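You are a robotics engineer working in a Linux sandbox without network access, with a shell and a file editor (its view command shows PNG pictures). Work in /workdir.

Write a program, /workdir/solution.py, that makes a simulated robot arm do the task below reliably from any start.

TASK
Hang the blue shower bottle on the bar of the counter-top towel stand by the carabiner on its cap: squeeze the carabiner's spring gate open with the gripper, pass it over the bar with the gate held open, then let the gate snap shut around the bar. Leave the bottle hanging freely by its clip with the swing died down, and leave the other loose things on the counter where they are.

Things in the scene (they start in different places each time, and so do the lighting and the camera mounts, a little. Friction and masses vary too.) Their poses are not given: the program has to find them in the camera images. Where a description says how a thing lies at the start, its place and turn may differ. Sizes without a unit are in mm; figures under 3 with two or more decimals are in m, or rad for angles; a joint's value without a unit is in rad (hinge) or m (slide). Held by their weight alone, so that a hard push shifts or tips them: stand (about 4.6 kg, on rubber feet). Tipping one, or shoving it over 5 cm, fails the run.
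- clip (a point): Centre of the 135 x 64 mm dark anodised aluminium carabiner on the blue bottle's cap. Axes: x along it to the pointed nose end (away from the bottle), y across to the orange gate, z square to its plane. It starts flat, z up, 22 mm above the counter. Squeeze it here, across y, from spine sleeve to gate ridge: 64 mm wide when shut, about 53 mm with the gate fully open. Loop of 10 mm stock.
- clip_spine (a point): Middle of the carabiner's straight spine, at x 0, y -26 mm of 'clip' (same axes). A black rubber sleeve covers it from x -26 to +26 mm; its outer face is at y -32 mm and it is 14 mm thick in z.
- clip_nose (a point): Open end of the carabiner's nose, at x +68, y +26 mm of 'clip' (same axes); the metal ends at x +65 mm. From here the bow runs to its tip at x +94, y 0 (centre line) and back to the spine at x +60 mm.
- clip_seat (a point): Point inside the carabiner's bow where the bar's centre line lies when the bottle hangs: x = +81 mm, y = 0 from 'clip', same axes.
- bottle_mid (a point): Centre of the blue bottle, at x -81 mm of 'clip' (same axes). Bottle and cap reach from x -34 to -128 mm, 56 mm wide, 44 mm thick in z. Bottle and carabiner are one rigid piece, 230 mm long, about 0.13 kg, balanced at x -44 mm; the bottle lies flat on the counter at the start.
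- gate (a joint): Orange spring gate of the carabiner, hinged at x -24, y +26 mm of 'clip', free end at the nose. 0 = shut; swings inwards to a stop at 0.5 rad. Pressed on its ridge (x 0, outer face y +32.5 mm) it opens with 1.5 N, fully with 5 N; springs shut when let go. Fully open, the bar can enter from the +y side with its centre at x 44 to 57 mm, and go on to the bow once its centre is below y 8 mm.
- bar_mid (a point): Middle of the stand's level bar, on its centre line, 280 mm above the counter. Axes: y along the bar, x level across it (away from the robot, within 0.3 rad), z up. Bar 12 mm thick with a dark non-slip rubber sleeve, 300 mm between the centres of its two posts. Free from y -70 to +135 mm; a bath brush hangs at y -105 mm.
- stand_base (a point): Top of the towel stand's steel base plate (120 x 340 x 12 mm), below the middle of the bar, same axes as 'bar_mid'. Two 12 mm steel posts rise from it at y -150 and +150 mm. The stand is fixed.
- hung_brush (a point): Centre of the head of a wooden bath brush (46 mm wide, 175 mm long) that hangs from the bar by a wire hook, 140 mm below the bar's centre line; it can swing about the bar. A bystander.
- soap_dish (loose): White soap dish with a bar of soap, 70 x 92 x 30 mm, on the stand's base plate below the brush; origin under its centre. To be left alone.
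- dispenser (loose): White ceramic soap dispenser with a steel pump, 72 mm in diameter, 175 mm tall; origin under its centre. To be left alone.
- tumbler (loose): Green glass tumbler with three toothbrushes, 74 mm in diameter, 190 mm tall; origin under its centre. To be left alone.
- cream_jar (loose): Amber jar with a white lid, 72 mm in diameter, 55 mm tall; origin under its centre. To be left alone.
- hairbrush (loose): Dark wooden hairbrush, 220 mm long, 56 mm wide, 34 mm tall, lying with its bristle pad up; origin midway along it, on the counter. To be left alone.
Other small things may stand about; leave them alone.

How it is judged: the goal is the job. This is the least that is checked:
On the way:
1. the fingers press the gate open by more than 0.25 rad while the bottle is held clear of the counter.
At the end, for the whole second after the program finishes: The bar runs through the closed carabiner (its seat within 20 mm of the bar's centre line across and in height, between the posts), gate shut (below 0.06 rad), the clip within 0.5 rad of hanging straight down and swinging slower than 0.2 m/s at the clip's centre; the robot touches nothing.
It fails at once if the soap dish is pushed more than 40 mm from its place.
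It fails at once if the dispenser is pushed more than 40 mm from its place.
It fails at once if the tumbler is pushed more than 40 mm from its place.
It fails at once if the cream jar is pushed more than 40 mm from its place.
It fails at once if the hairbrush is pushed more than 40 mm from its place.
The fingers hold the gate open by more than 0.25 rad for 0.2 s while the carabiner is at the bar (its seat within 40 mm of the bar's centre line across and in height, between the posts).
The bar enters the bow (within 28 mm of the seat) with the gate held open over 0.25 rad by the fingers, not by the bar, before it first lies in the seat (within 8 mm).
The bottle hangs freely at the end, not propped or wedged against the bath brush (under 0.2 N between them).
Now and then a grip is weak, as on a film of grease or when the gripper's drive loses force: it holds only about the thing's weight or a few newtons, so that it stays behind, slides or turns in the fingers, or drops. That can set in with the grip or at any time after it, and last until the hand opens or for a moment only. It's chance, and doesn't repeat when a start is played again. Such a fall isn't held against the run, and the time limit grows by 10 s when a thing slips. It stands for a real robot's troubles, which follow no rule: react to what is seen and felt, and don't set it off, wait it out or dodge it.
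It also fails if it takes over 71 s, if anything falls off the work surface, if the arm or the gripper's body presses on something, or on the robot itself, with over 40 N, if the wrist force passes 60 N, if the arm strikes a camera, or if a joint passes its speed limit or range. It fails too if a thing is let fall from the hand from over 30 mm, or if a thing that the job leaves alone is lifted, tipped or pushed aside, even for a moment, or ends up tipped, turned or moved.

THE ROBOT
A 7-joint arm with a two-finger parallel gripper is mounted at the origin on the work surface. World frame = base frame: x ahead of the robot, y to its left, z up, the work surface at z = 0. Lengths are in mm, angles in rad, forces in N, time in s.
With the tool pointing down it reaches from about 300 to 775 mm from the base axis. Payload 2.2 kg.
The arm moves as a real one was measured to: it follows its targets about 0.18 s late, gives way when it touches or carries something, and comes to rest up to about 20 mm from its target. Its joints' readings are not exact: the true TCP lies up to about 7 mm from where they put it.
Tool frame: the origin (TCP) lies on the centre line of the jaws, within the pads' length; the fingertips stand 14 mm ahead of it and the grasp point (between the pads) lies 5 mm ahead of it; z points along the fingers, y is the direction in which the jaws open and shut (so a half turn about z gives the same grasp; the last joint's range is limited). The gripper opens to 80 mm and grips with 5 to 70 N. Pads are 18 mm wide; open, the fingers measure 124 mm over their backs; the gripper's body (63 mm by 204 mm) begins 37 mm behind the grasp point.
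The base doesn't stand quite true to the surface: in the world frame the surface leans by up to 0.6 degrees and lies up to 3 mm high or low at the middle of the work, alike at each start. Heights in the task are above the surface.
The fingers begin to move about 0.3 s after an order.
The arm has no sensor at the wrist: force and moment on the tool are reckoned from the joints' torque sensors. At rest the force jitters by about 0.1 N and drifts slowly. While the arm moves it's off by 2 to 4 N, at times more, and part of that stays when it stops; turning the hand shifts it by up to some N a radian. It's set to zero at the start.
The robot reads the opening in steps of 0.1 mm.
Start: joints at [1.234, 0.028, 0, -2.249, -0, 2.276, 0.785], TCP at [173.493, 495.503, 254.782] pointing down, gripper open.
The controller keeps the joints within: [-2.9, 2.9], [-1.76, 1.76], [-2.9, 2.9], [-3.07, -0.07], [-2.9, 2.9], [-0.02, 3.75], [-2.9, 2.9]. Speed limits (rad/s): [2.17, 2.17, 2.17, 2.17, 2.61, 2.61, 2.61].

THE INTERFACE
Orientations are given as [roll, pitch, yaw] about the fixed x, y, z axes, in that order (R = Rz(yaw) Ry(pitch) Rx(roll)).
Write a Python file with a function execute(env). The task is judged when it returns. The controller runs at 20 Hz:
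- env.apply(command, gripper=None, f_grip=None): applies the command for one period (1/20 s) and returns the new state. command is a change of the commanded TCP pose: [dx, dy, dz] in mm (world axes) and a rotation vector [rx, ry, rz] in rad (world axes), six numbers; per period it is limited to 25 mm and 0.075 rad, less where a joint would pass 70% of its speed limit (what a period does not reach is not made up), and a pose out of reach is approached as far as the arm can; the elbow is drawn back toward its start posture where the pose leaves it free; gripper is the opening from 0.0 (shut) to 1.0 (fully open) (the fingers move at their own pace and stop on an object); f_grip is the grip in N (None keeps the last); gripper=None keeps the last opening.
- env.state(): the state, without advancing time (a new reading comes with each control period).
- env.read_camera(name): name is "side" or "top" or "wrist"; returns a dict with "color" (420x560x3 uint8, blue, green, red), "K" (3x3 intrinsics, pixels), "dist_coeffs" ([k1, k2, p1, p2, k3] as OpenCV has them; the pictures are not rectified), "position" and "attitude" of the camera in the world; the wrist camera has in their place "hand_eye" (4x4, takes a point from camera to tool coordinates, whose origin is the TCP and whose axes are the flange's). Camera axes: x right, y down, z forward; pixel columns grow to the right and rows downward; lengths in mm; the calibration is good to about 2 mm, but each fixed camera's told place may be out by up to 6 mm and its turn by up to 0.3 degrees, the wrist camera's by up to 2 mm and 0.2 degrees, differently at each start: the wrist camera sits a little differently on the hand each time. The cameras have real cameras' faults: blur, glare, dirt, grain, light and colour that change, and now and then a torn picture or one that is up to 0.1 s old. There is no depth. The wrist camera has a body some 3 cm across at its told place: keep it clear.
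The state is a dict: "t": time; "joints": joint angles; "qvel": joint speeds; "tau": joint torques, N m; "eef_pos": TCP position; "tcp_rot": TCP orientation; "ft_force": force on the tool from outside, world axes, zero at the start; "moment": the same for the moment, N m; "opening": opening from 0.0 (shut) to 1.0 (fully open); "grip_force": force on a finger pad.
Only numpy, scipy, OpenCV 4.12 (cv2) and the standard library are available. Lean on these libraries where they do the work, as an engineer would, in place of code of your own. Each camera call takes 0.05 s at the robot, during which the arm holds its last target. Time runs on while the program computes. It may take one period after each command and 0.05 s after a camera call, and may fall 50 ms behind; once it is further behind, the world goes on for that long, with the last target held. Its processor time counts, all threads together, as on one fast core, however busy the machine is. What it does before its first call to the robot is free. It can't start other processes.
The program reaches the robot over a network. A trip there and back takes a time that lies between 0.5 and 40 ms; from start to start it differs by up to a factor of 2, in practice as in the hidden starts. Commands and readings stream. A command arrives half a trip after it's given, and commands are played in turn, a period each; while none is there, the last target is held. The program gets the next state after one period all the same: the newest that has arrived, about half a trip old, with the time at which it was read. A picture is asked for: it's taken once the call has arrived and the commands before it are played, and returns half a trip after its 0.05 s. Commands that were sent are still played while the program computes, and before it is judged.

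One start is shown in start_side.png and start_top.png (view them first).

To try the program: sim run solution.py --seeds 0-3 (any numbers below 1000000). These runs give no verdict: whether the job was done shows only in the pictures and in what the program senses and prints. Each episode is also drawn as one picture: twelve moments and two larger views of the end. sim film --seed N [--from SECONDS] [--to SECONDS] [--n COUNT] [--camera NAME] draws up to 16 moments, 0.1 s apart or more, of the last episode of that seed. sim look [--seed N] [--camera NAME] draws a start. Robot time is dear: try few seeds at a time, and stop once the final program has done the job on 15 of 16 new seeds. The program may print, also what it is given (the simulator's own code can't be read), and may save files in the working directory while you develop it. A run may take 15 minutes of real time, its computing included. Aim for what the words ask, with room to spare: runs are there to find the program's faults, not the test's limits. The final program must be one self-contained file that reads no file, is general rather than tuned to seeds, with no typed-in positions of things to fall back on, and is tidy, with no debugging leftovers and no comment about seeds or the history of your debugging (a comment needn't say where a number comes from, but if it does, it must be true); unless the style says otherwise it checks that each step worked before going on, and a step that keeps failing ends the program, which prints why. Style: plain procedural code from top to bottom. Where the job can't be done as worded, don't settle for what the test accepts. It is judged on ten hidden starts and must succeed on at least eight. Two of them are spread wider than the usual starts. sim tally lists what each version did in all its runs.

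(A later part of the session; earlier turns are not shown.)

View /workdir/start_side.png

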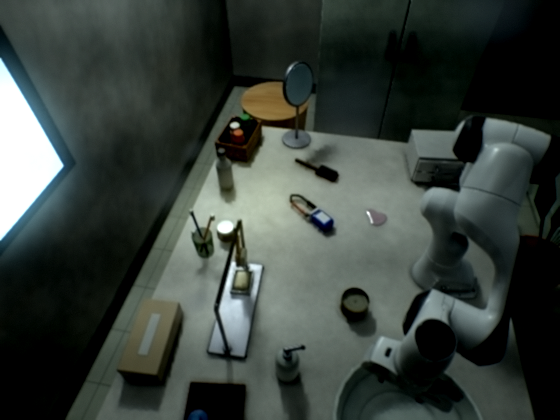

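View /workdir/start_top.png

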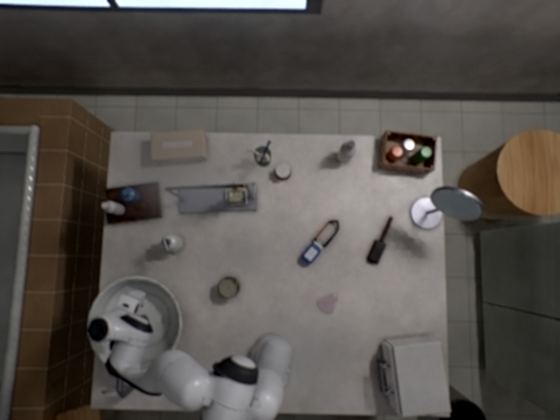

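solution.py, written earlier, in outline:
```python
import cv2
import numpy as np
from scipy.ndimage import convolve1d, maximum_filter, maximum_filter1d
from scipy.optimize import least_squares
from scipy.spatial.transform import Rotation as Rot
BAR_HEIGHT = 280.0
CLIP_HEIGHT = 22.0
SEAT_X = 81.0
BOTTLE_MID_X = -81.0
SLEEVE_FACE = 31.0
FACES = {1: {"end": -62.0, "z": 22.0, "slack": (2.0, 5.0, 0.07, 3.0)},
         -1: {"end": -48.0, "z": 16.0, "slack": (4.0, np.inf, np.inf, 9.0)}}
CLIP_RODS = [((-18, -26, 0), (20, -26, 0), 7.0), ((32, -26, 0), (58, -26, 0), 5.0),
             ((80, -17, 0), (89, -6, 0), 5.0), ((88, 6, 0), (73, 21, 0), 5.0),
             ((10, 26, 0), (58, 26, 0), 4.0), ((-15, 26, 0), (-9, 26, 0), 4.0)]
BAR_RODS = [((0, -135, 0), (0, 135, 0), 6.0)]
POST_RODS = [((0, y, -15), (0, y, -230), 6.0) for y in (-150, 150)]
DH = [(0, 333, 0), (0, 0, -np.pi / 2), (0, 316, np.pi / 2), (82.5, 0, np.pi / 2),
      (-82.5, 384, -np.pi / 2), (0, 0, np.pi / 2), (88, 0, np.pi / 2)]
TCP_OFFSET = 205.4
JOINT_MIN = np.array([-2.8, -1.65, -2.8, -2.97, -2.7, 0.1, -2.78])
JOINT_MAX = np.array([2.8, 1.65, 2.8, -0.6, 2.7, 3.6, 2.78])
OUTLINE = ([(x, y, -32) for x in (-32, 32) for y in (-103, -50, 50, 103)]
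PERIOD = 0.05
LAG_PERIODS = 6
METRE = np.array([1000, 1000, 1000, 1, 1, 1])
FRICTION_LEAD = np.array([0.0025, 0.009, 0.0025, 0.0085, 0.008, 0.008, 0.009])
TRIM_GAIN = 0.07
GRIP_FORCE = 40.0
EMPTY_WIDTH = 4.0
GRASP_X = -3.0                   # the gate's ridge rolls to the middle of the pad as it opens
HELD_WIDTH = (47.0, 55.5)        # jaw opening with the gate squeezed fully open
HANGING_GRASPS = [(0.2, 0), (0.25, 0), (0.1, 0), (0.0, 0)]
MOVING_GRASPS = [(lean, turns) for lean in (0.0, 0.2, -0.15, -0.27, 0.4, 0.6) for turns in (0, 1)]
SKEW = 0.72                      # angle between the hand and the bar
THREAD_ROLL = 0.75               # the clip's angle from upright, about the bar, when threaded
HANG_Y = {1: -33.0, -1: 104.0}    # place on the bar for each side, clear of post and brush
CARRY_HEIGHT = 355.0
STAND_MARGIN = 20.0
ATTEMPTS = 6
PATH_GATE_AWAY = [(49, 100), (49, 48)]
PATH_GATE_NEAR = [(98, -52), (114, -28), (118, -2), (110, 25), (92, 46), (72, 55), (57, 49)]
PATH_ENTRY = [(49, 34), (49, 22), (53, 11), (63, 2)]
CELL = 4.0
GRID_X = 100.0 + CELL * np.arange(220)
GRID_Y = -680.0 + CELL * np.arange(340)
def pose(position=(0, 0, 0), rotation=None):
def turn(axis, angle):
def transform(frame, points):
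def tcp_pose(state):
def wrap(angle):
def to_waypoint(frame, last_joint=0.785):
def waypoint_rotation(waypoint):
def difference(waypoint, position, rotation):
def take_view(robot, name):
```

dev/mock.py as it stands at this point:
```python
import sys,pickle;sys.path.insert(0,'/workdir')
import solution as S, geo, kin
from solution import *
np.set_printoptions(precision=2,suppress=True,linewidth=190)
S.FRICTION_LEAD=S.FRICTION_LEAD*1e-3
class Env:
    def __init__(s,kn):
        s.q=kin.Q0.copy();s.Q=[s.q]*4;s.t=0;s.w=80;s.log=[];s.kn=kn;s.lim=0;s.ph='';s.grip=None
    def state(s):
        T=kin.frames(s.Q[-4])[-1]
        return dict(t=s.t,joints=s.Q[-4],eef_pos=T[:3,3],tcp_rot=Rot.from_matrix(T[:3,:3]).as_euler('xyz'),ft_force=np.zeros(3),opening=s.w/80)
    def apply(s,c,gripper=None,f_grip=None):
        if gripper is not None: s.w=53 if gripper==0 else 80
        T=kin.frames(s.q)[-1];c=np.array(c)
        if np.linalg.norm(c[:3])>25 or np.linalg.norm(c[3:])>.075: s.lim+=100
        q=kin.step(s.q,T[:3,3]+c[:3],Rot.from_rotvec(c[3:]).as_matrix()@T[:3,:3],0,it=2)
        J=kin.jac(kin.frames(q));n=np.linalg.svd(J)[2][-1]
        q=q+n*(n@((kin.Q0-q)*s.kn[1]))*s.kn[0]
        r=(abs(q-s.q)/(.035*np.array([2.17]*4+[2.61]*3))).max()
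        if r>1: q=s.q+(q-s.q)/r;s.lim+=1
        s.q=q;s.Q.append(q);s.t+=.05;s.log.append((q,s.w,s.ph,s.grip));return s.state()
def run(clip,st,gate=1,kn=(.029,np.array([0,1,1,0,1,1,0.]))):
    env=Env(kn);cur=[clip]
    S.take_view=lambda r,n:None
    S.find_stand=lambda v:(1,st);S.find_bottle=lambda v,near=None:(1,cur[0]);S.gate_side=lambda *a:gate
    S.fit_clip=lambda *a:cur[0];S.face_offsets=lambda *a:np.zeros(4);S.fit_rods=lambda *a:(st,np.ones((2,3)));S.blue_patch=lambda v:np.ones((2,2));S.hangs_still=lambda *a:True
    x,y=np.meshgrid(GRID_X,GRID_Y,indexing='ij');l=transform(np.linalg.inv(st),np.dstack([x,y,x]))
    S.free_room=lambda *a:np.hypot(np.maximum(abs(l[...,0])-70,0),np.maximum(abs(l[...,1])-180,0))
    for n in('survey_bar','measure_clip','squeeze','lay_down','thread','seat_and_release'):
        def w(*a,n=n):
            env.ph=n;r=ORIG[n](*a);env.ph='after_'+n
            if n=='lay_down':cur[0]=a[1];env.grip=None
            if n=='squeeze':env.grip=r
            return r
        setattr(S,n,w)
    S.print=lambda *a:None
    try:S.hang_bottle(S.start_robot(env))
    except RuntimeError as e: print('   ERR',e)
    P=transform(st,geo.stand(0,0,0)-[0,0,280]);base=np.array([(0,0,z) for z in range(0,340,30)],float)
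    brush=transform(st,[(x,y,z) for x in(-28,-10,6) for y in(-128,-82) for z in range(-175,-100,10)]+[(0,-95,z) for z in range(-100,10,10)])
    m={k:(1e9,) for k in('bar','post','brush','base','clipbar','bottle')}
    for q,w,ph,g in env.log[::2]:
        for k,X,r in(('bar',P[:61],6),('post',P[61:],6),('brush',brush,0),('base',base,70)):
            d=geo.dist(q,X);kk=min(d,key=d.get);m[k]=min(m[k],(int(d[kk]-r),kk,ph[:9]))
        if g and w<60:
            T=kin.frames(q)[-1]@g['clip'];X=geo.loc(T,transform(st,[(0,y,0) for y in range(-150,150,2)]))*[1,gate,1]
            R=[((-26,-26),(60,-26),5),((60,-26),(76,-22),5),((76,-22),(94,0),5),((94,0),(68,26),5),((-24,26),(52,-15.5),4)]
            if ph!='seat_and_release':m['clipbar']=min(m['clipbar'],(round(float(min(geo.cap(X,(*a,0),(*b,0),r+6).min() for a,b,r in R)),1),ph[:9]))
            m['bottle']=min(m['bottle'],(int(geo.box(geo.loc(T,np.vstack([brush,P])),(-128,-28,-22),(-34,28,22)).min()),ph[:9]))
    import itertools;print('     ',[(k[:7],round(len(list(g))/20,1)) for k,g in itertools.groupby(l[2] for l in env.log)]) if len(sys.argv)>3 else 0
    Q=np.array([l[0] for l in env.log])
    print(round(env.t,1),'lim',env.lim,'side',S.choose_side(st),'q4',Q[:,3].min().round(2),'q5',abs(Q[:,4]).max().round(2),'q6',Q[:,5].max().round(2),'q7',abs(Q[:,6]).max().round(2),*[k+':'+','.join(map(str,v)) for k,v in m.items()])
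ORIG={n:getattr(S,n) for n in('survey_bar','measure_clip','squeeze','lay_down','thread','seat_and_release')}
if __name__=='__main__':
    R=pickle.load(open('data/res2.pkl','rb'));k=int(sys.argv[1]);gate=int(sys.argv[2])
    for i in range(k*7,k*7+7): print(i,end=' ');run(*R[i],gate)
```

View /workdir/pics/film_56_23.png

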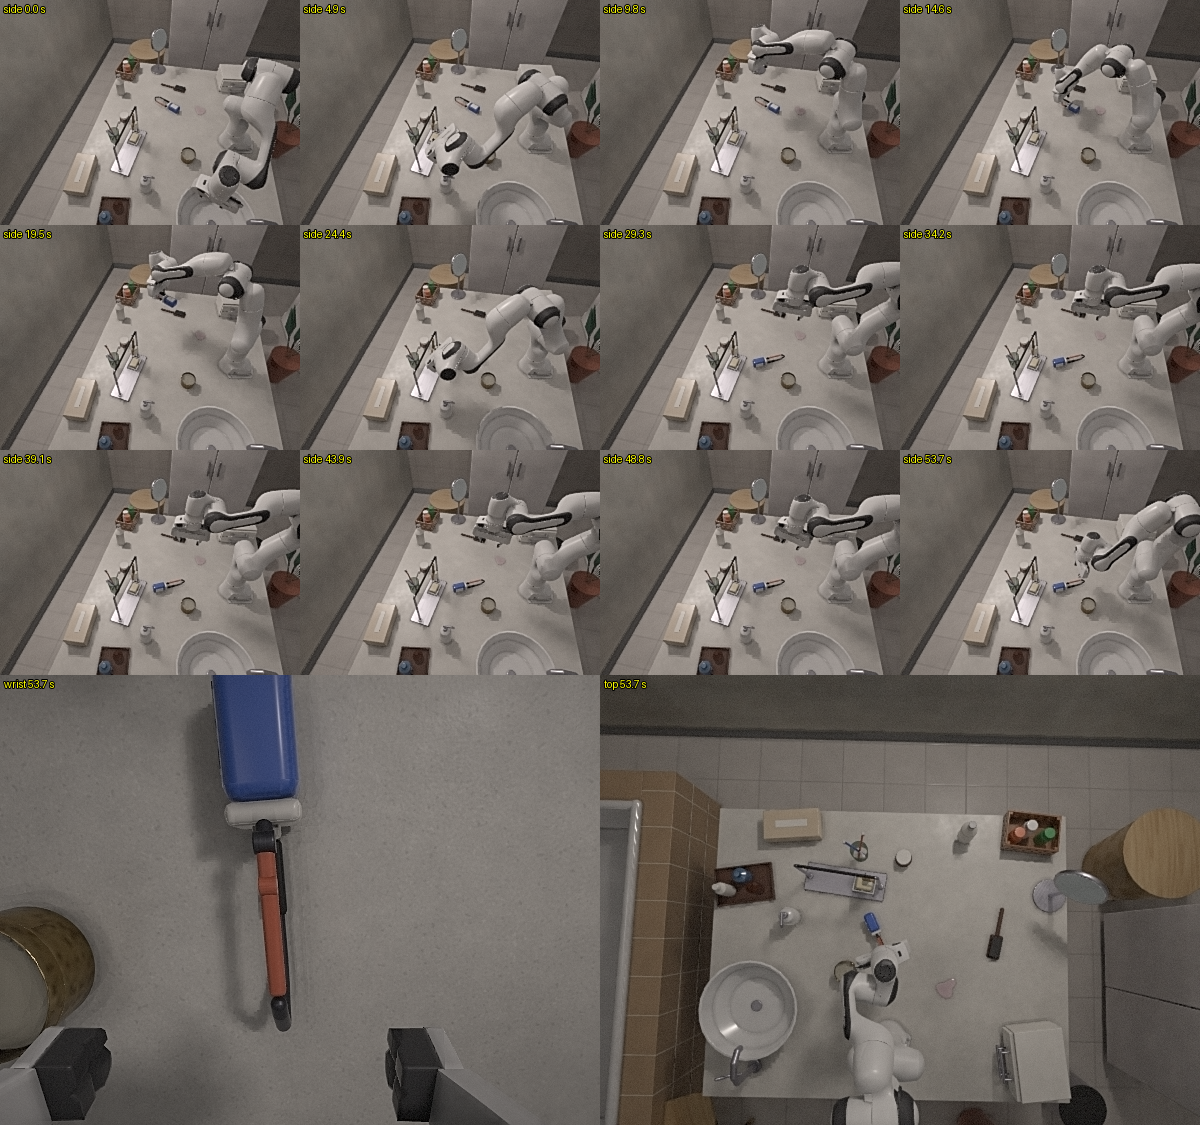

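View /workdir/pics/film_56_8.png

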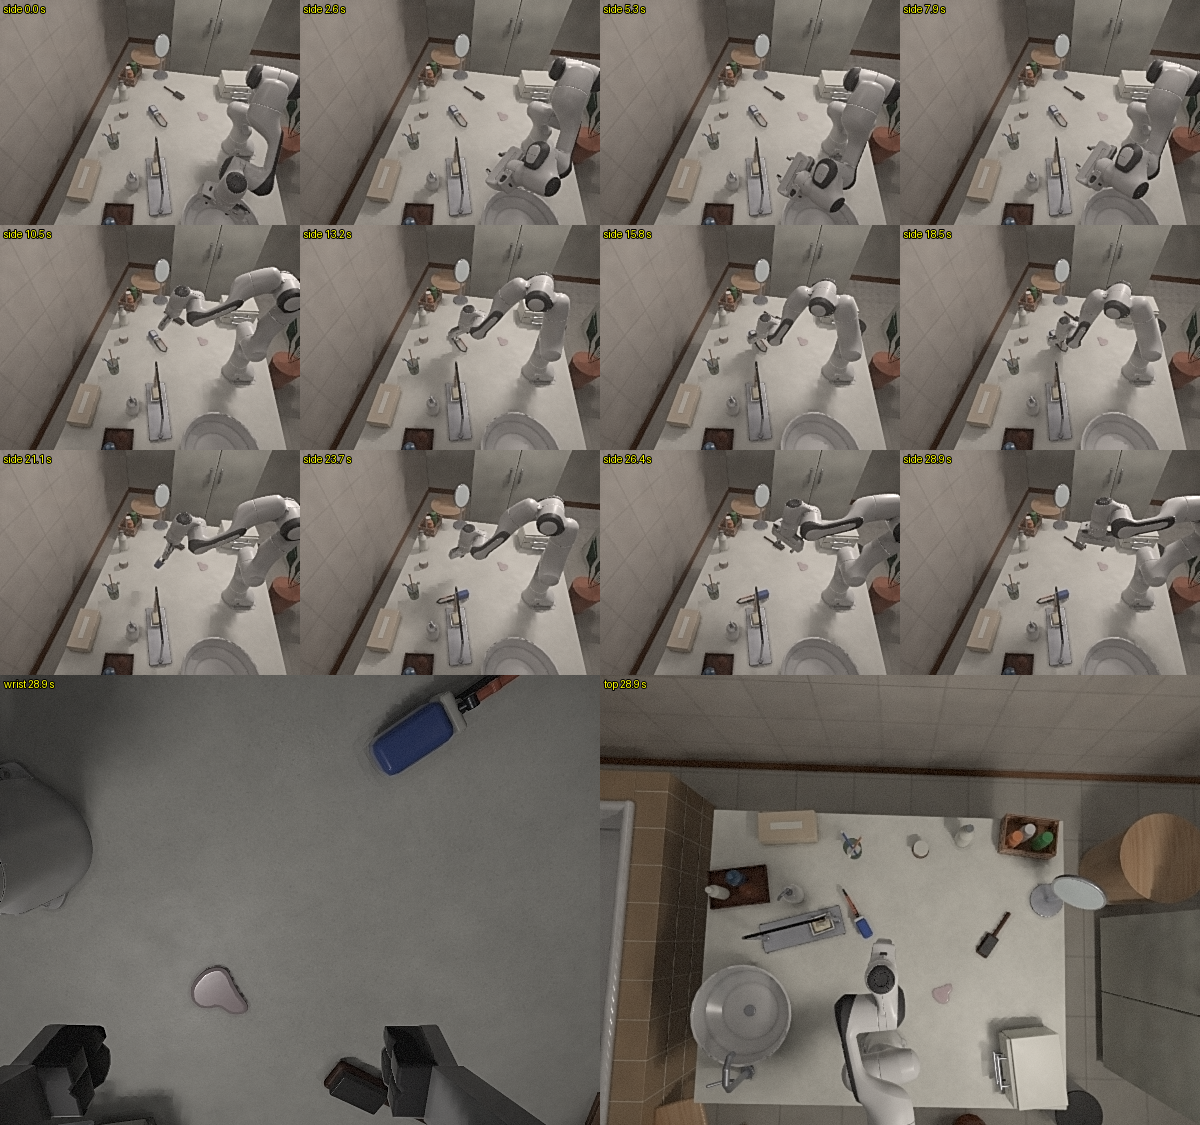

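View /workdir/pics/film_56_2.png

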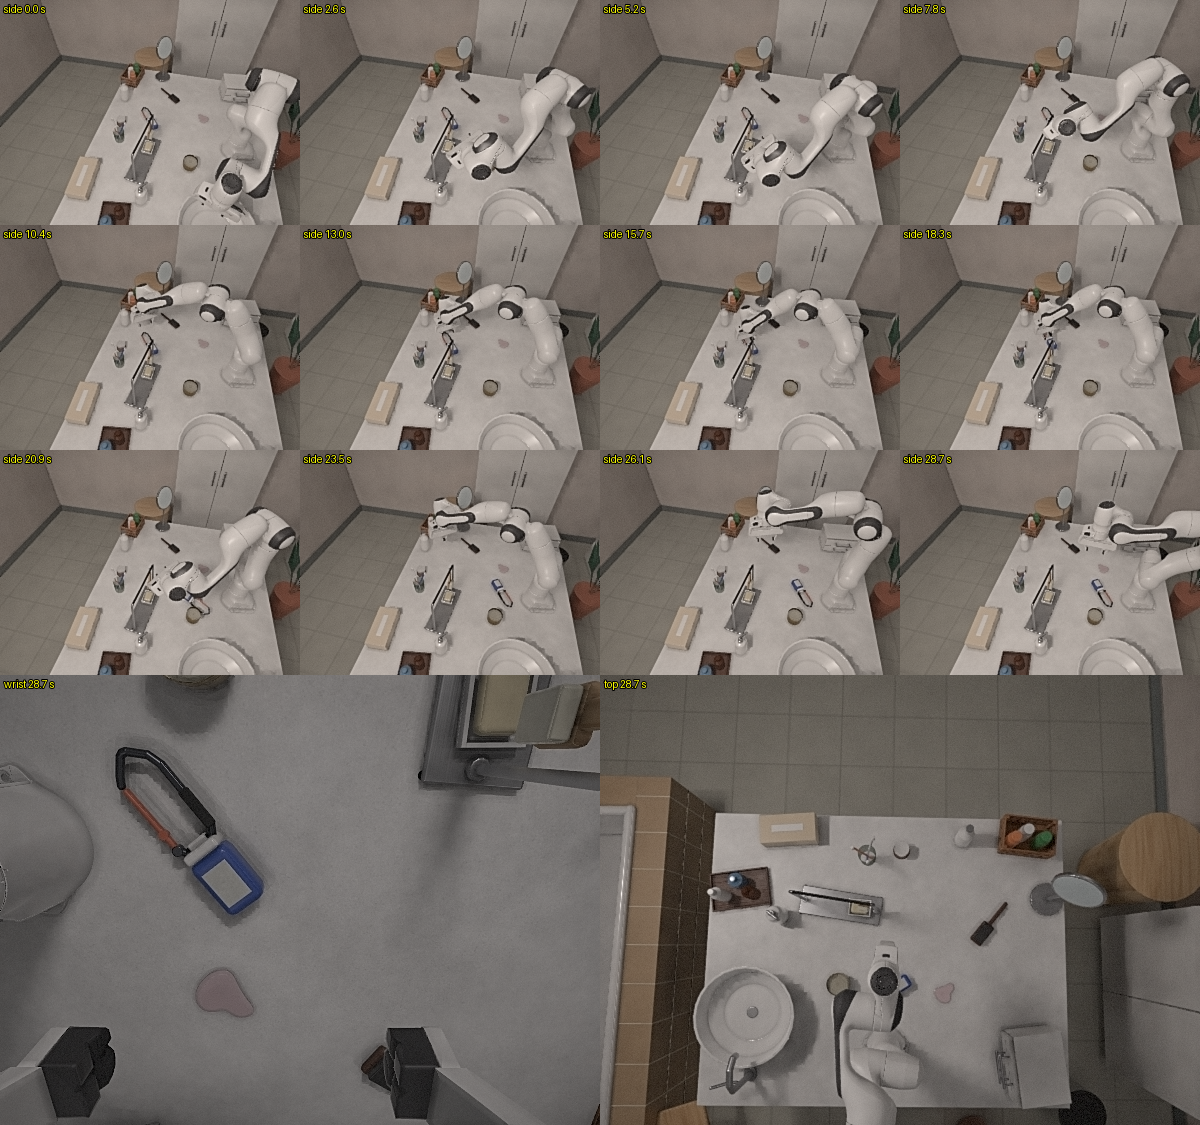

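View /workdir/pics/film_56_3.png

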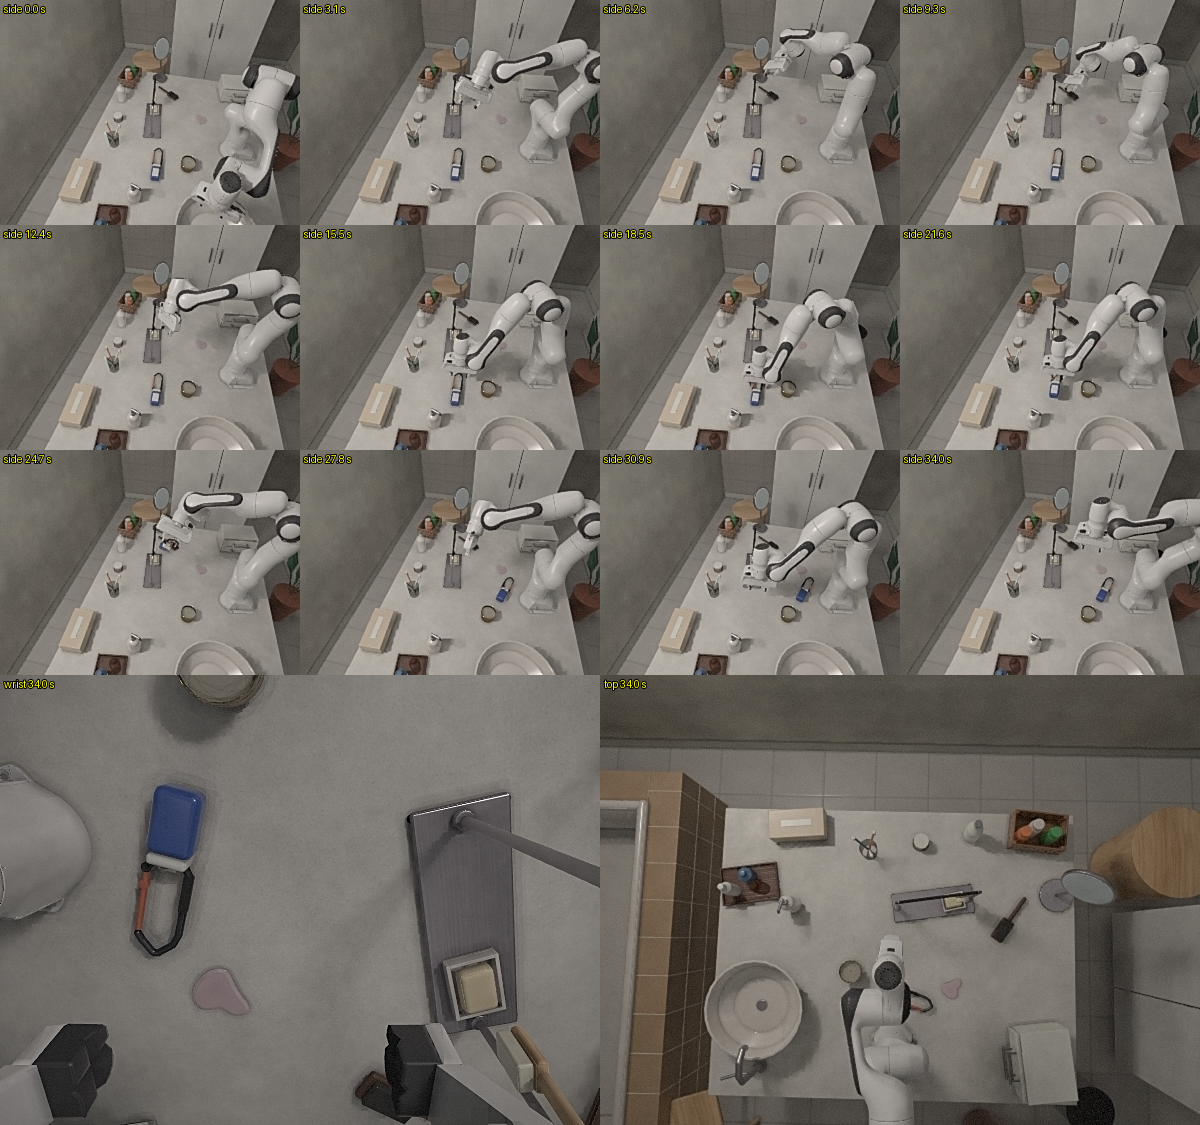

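```bash
cd /workdir/dev && cat > cover.py <<'E'
import sys,pickle;sys.path.insert(0,'..')
import solution as S
from solution import *
res=pickle.load(open('data/res2.pkl','rb'))
print(type(res), list(res.items())[0] if isinstance(res,dict) else res[0])
E
python3 cover.py; sed -n 1,60p mock.py; nproc
```

```text
<class 'list'> (array([[   1.,    0.,    0.,  561.],
       [   0.,    1.,    0., -200.],
       [   0.,    0.,    1.,   22.],
       [   0.,    0.,    0.,    1.]]), array([[ 9.78030915e-01,  2.08459900e-01,  0.00000000e+00,
         5.97403091e+02],
       [-2.08459900e-01,  9.78030915e-01,  0.00000000e+00,
         1.34999575e+02],
       [ 0.00000000e+00,  0.00000000e+00,  1.00000000e+00,
         2.80000000e+02],
       [ 0.00000000e+00,  0.00000000e+00,  0.00000000e+00,
         1.00000000e+00]]))
import sys,pickle;sys.path.insert(0,'/workdir')
import solution as S, geo, kin
from solution import *
np.set_printoptions(precision=2,suppress=True,linewidth=190)
S.FRICTION_LEAD=S.FRICTION_LEAD*1e-3
class Env:
    def __init__(s,kn):
        s.q=kin.Q0.copy();s.Q=[s.q]*4;s.t=0;s.w=80;s.log=[];s.kn=kn;s.lim=0;s.ph='';s.grip=None
    def state(s):
        T=kin.frames(s.Q[-4])[-1]
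        return dict(t=s.t,joints=s.Q[-4],eef_pos=T[:3,3],tcp_rot=Rot.from_matrix(T[:3,:3]).as_euler('xyz'),ft_force=np.zeros(3),opening=s.w/80)
    def apply(s,c,gripper=None,f_grip=None):
        if gripper is not None: s.w=53 if gripper==0 else 80
        T=kin.frames(s.q)[-1];c=np.array(c)
        if np.linalg.norm(c[:3])>25 or np.linalg.norm(c[3:])>.075: s.lim+=100
        q=kin.step(s.q,T[:3,3]+c[:3],Rot.from_rotvec(c[3:]).as_matrix()@T[:3,:3],0,it=2)
        J=kin.jac(kin.frames(q));n=np.linalg.svd(J)[2][-1]
        q=q+n*(n@((kin.Q0-q)*s.kn[1]))*s.kn[0]
        r=(abs(q-s.q)/(.035*np.array([2.17]*4+[2.61]*3))).max()
        if r>1: q=s.q+(q-s.q)/r;s.lim+=1
        s.q=q;s.Q.append(q);s.t+=.05;s.log.append((q,s.w,s.ph,s.grip));return s.state()
def run(clip,st,gate=1,kn=(.029,np.array([0,1,1,0,1,1,0.]))):
    env=Env(kn);cur=[clip]
    S.take_view=lambda r,n:None
    S.find_stand=lambda v:(1,st);S.find_bottle=lambda v,near=None:(1,cur[0]);S.gate_side=lambda *a:gate
    S.fit_clip=lambda *a:cur[0];S.face_offsets=lambda *a:np.zeros(4);S.fit_rods=lambda *a:(st,np.ones((2,3)));S.blue_patch=lambda v:np.ones((2,2));S.hangs_still=lambda *a:True
    x,y=np.meshgrid(GRID_X,GRID_Y,indexing='ij');l=transform(np.linalg.inv(st),np.dstack([x,y,x]))
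    S.free_room=lambda *a:np.hypot(np.maximum(abs(l[...,0])-70,0),np.maximum(abs(l[...,1])-180,0))
    for n in('survey_bar','measure_clip','squeeze','lay_down','thread','seat_and_release'):
        def w(*a,n=n):
            env.ph=n;r=ORIG[n](*a);env.ph='after_'+n
            if n=='lay_down':cur[0]=a[1];env.grip=None
            if n=='squeeze':env.grip=r
            return r
        setattr(S,n,w)
    S.print=lambda *a:None
    try:S.hang_bottle(S.start_robot(env))
    except RuntimeError as e: print('   ERR',e)
    P=transform(st,geo.stand(0,0,0)-[0,0,280]);base=np.array([(0,0,z) for z in range(0,340,30)],float)
    brush=transform(st,[(x,y,z) for x in(-28,-10,6) for y in(-128,-82) for z in range(-175,-100,10)]+[(0,-95,z) for z in range(-100,10,10)])
    m={k:(1e9,) for k in('bar','post','brush','base','clipbar','bottle')}
    for q,w,ph,g in env.log[::2]:
        for k,X,r in(('bar',P[:61],6),('post',P[61:],6),('brush',brush,0),('base',base,70)):
            d=geo.dist(q,X);kk=min(d,key=d.get);m[k]=min(m[k],(int(d[kk]-r),kk,ph[:9]))
        if g and w<60:
            T=kin.frames(q)[-1]@g['clip'];X=geo.loc(T,transform(st,[(0,y,0) for y in range(-150,150,2)]))*[1,gate,1]
            R=[((-26,-26),(60,-26),5),((60,-26),(76,-22),5),((76,-22),(94,0),5),((94,0),(68,26),5),((-24,26),(52,-15.5),4)]
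            if ph!='seat_and_release':m['clipbar']=min(m['clipbar'],(round(float(min(geo.cap(X,(*a,0),(*b,0),r+6).min() for a,b,r in R)),1),ph[:9]))
            m['bottle']=min(m['bottle'],(int(geo.box(geo.loc(T,np.vstack([brush,P])),(-128,-28,-22),(-34,28,22)).min()),ph[:9]))
    import itertools;print('     ',[(k[:7],round(len(list(g))/20,1)) for k,g in itertools.groupby(l[2] for l in env.log)]) if len(sys.argv)>3 else 0
    Q=np.array([l[0] for l in env.log])
    print(round(env.t,1),'lim',env.lim,'side',S.choose_side(st),'q4',Q[:,3].min().round(2),'q5',abs(Q[:,4]).max().round(2),'q6',Q[:,5].max().round(2),'q7',abs(Q[:,6]).max().round(2),*[k+':'+','.join(map(str,v)) for k,v in m.items()])
ORIG={n:getattr(S,n) for n in('survey_bar','measure_clip','squeeze','lay_down','thread','seat_and_release')}
if __name__=='__main__':
    R=pickle.load(open('data/res2.pkl','rb'));k=int(sys.argv[1]);gate=int(sys.argv[2])
    for i in range(k*7,k*7+7): print(i,end=' ');run(*R[i],gate)
4
```

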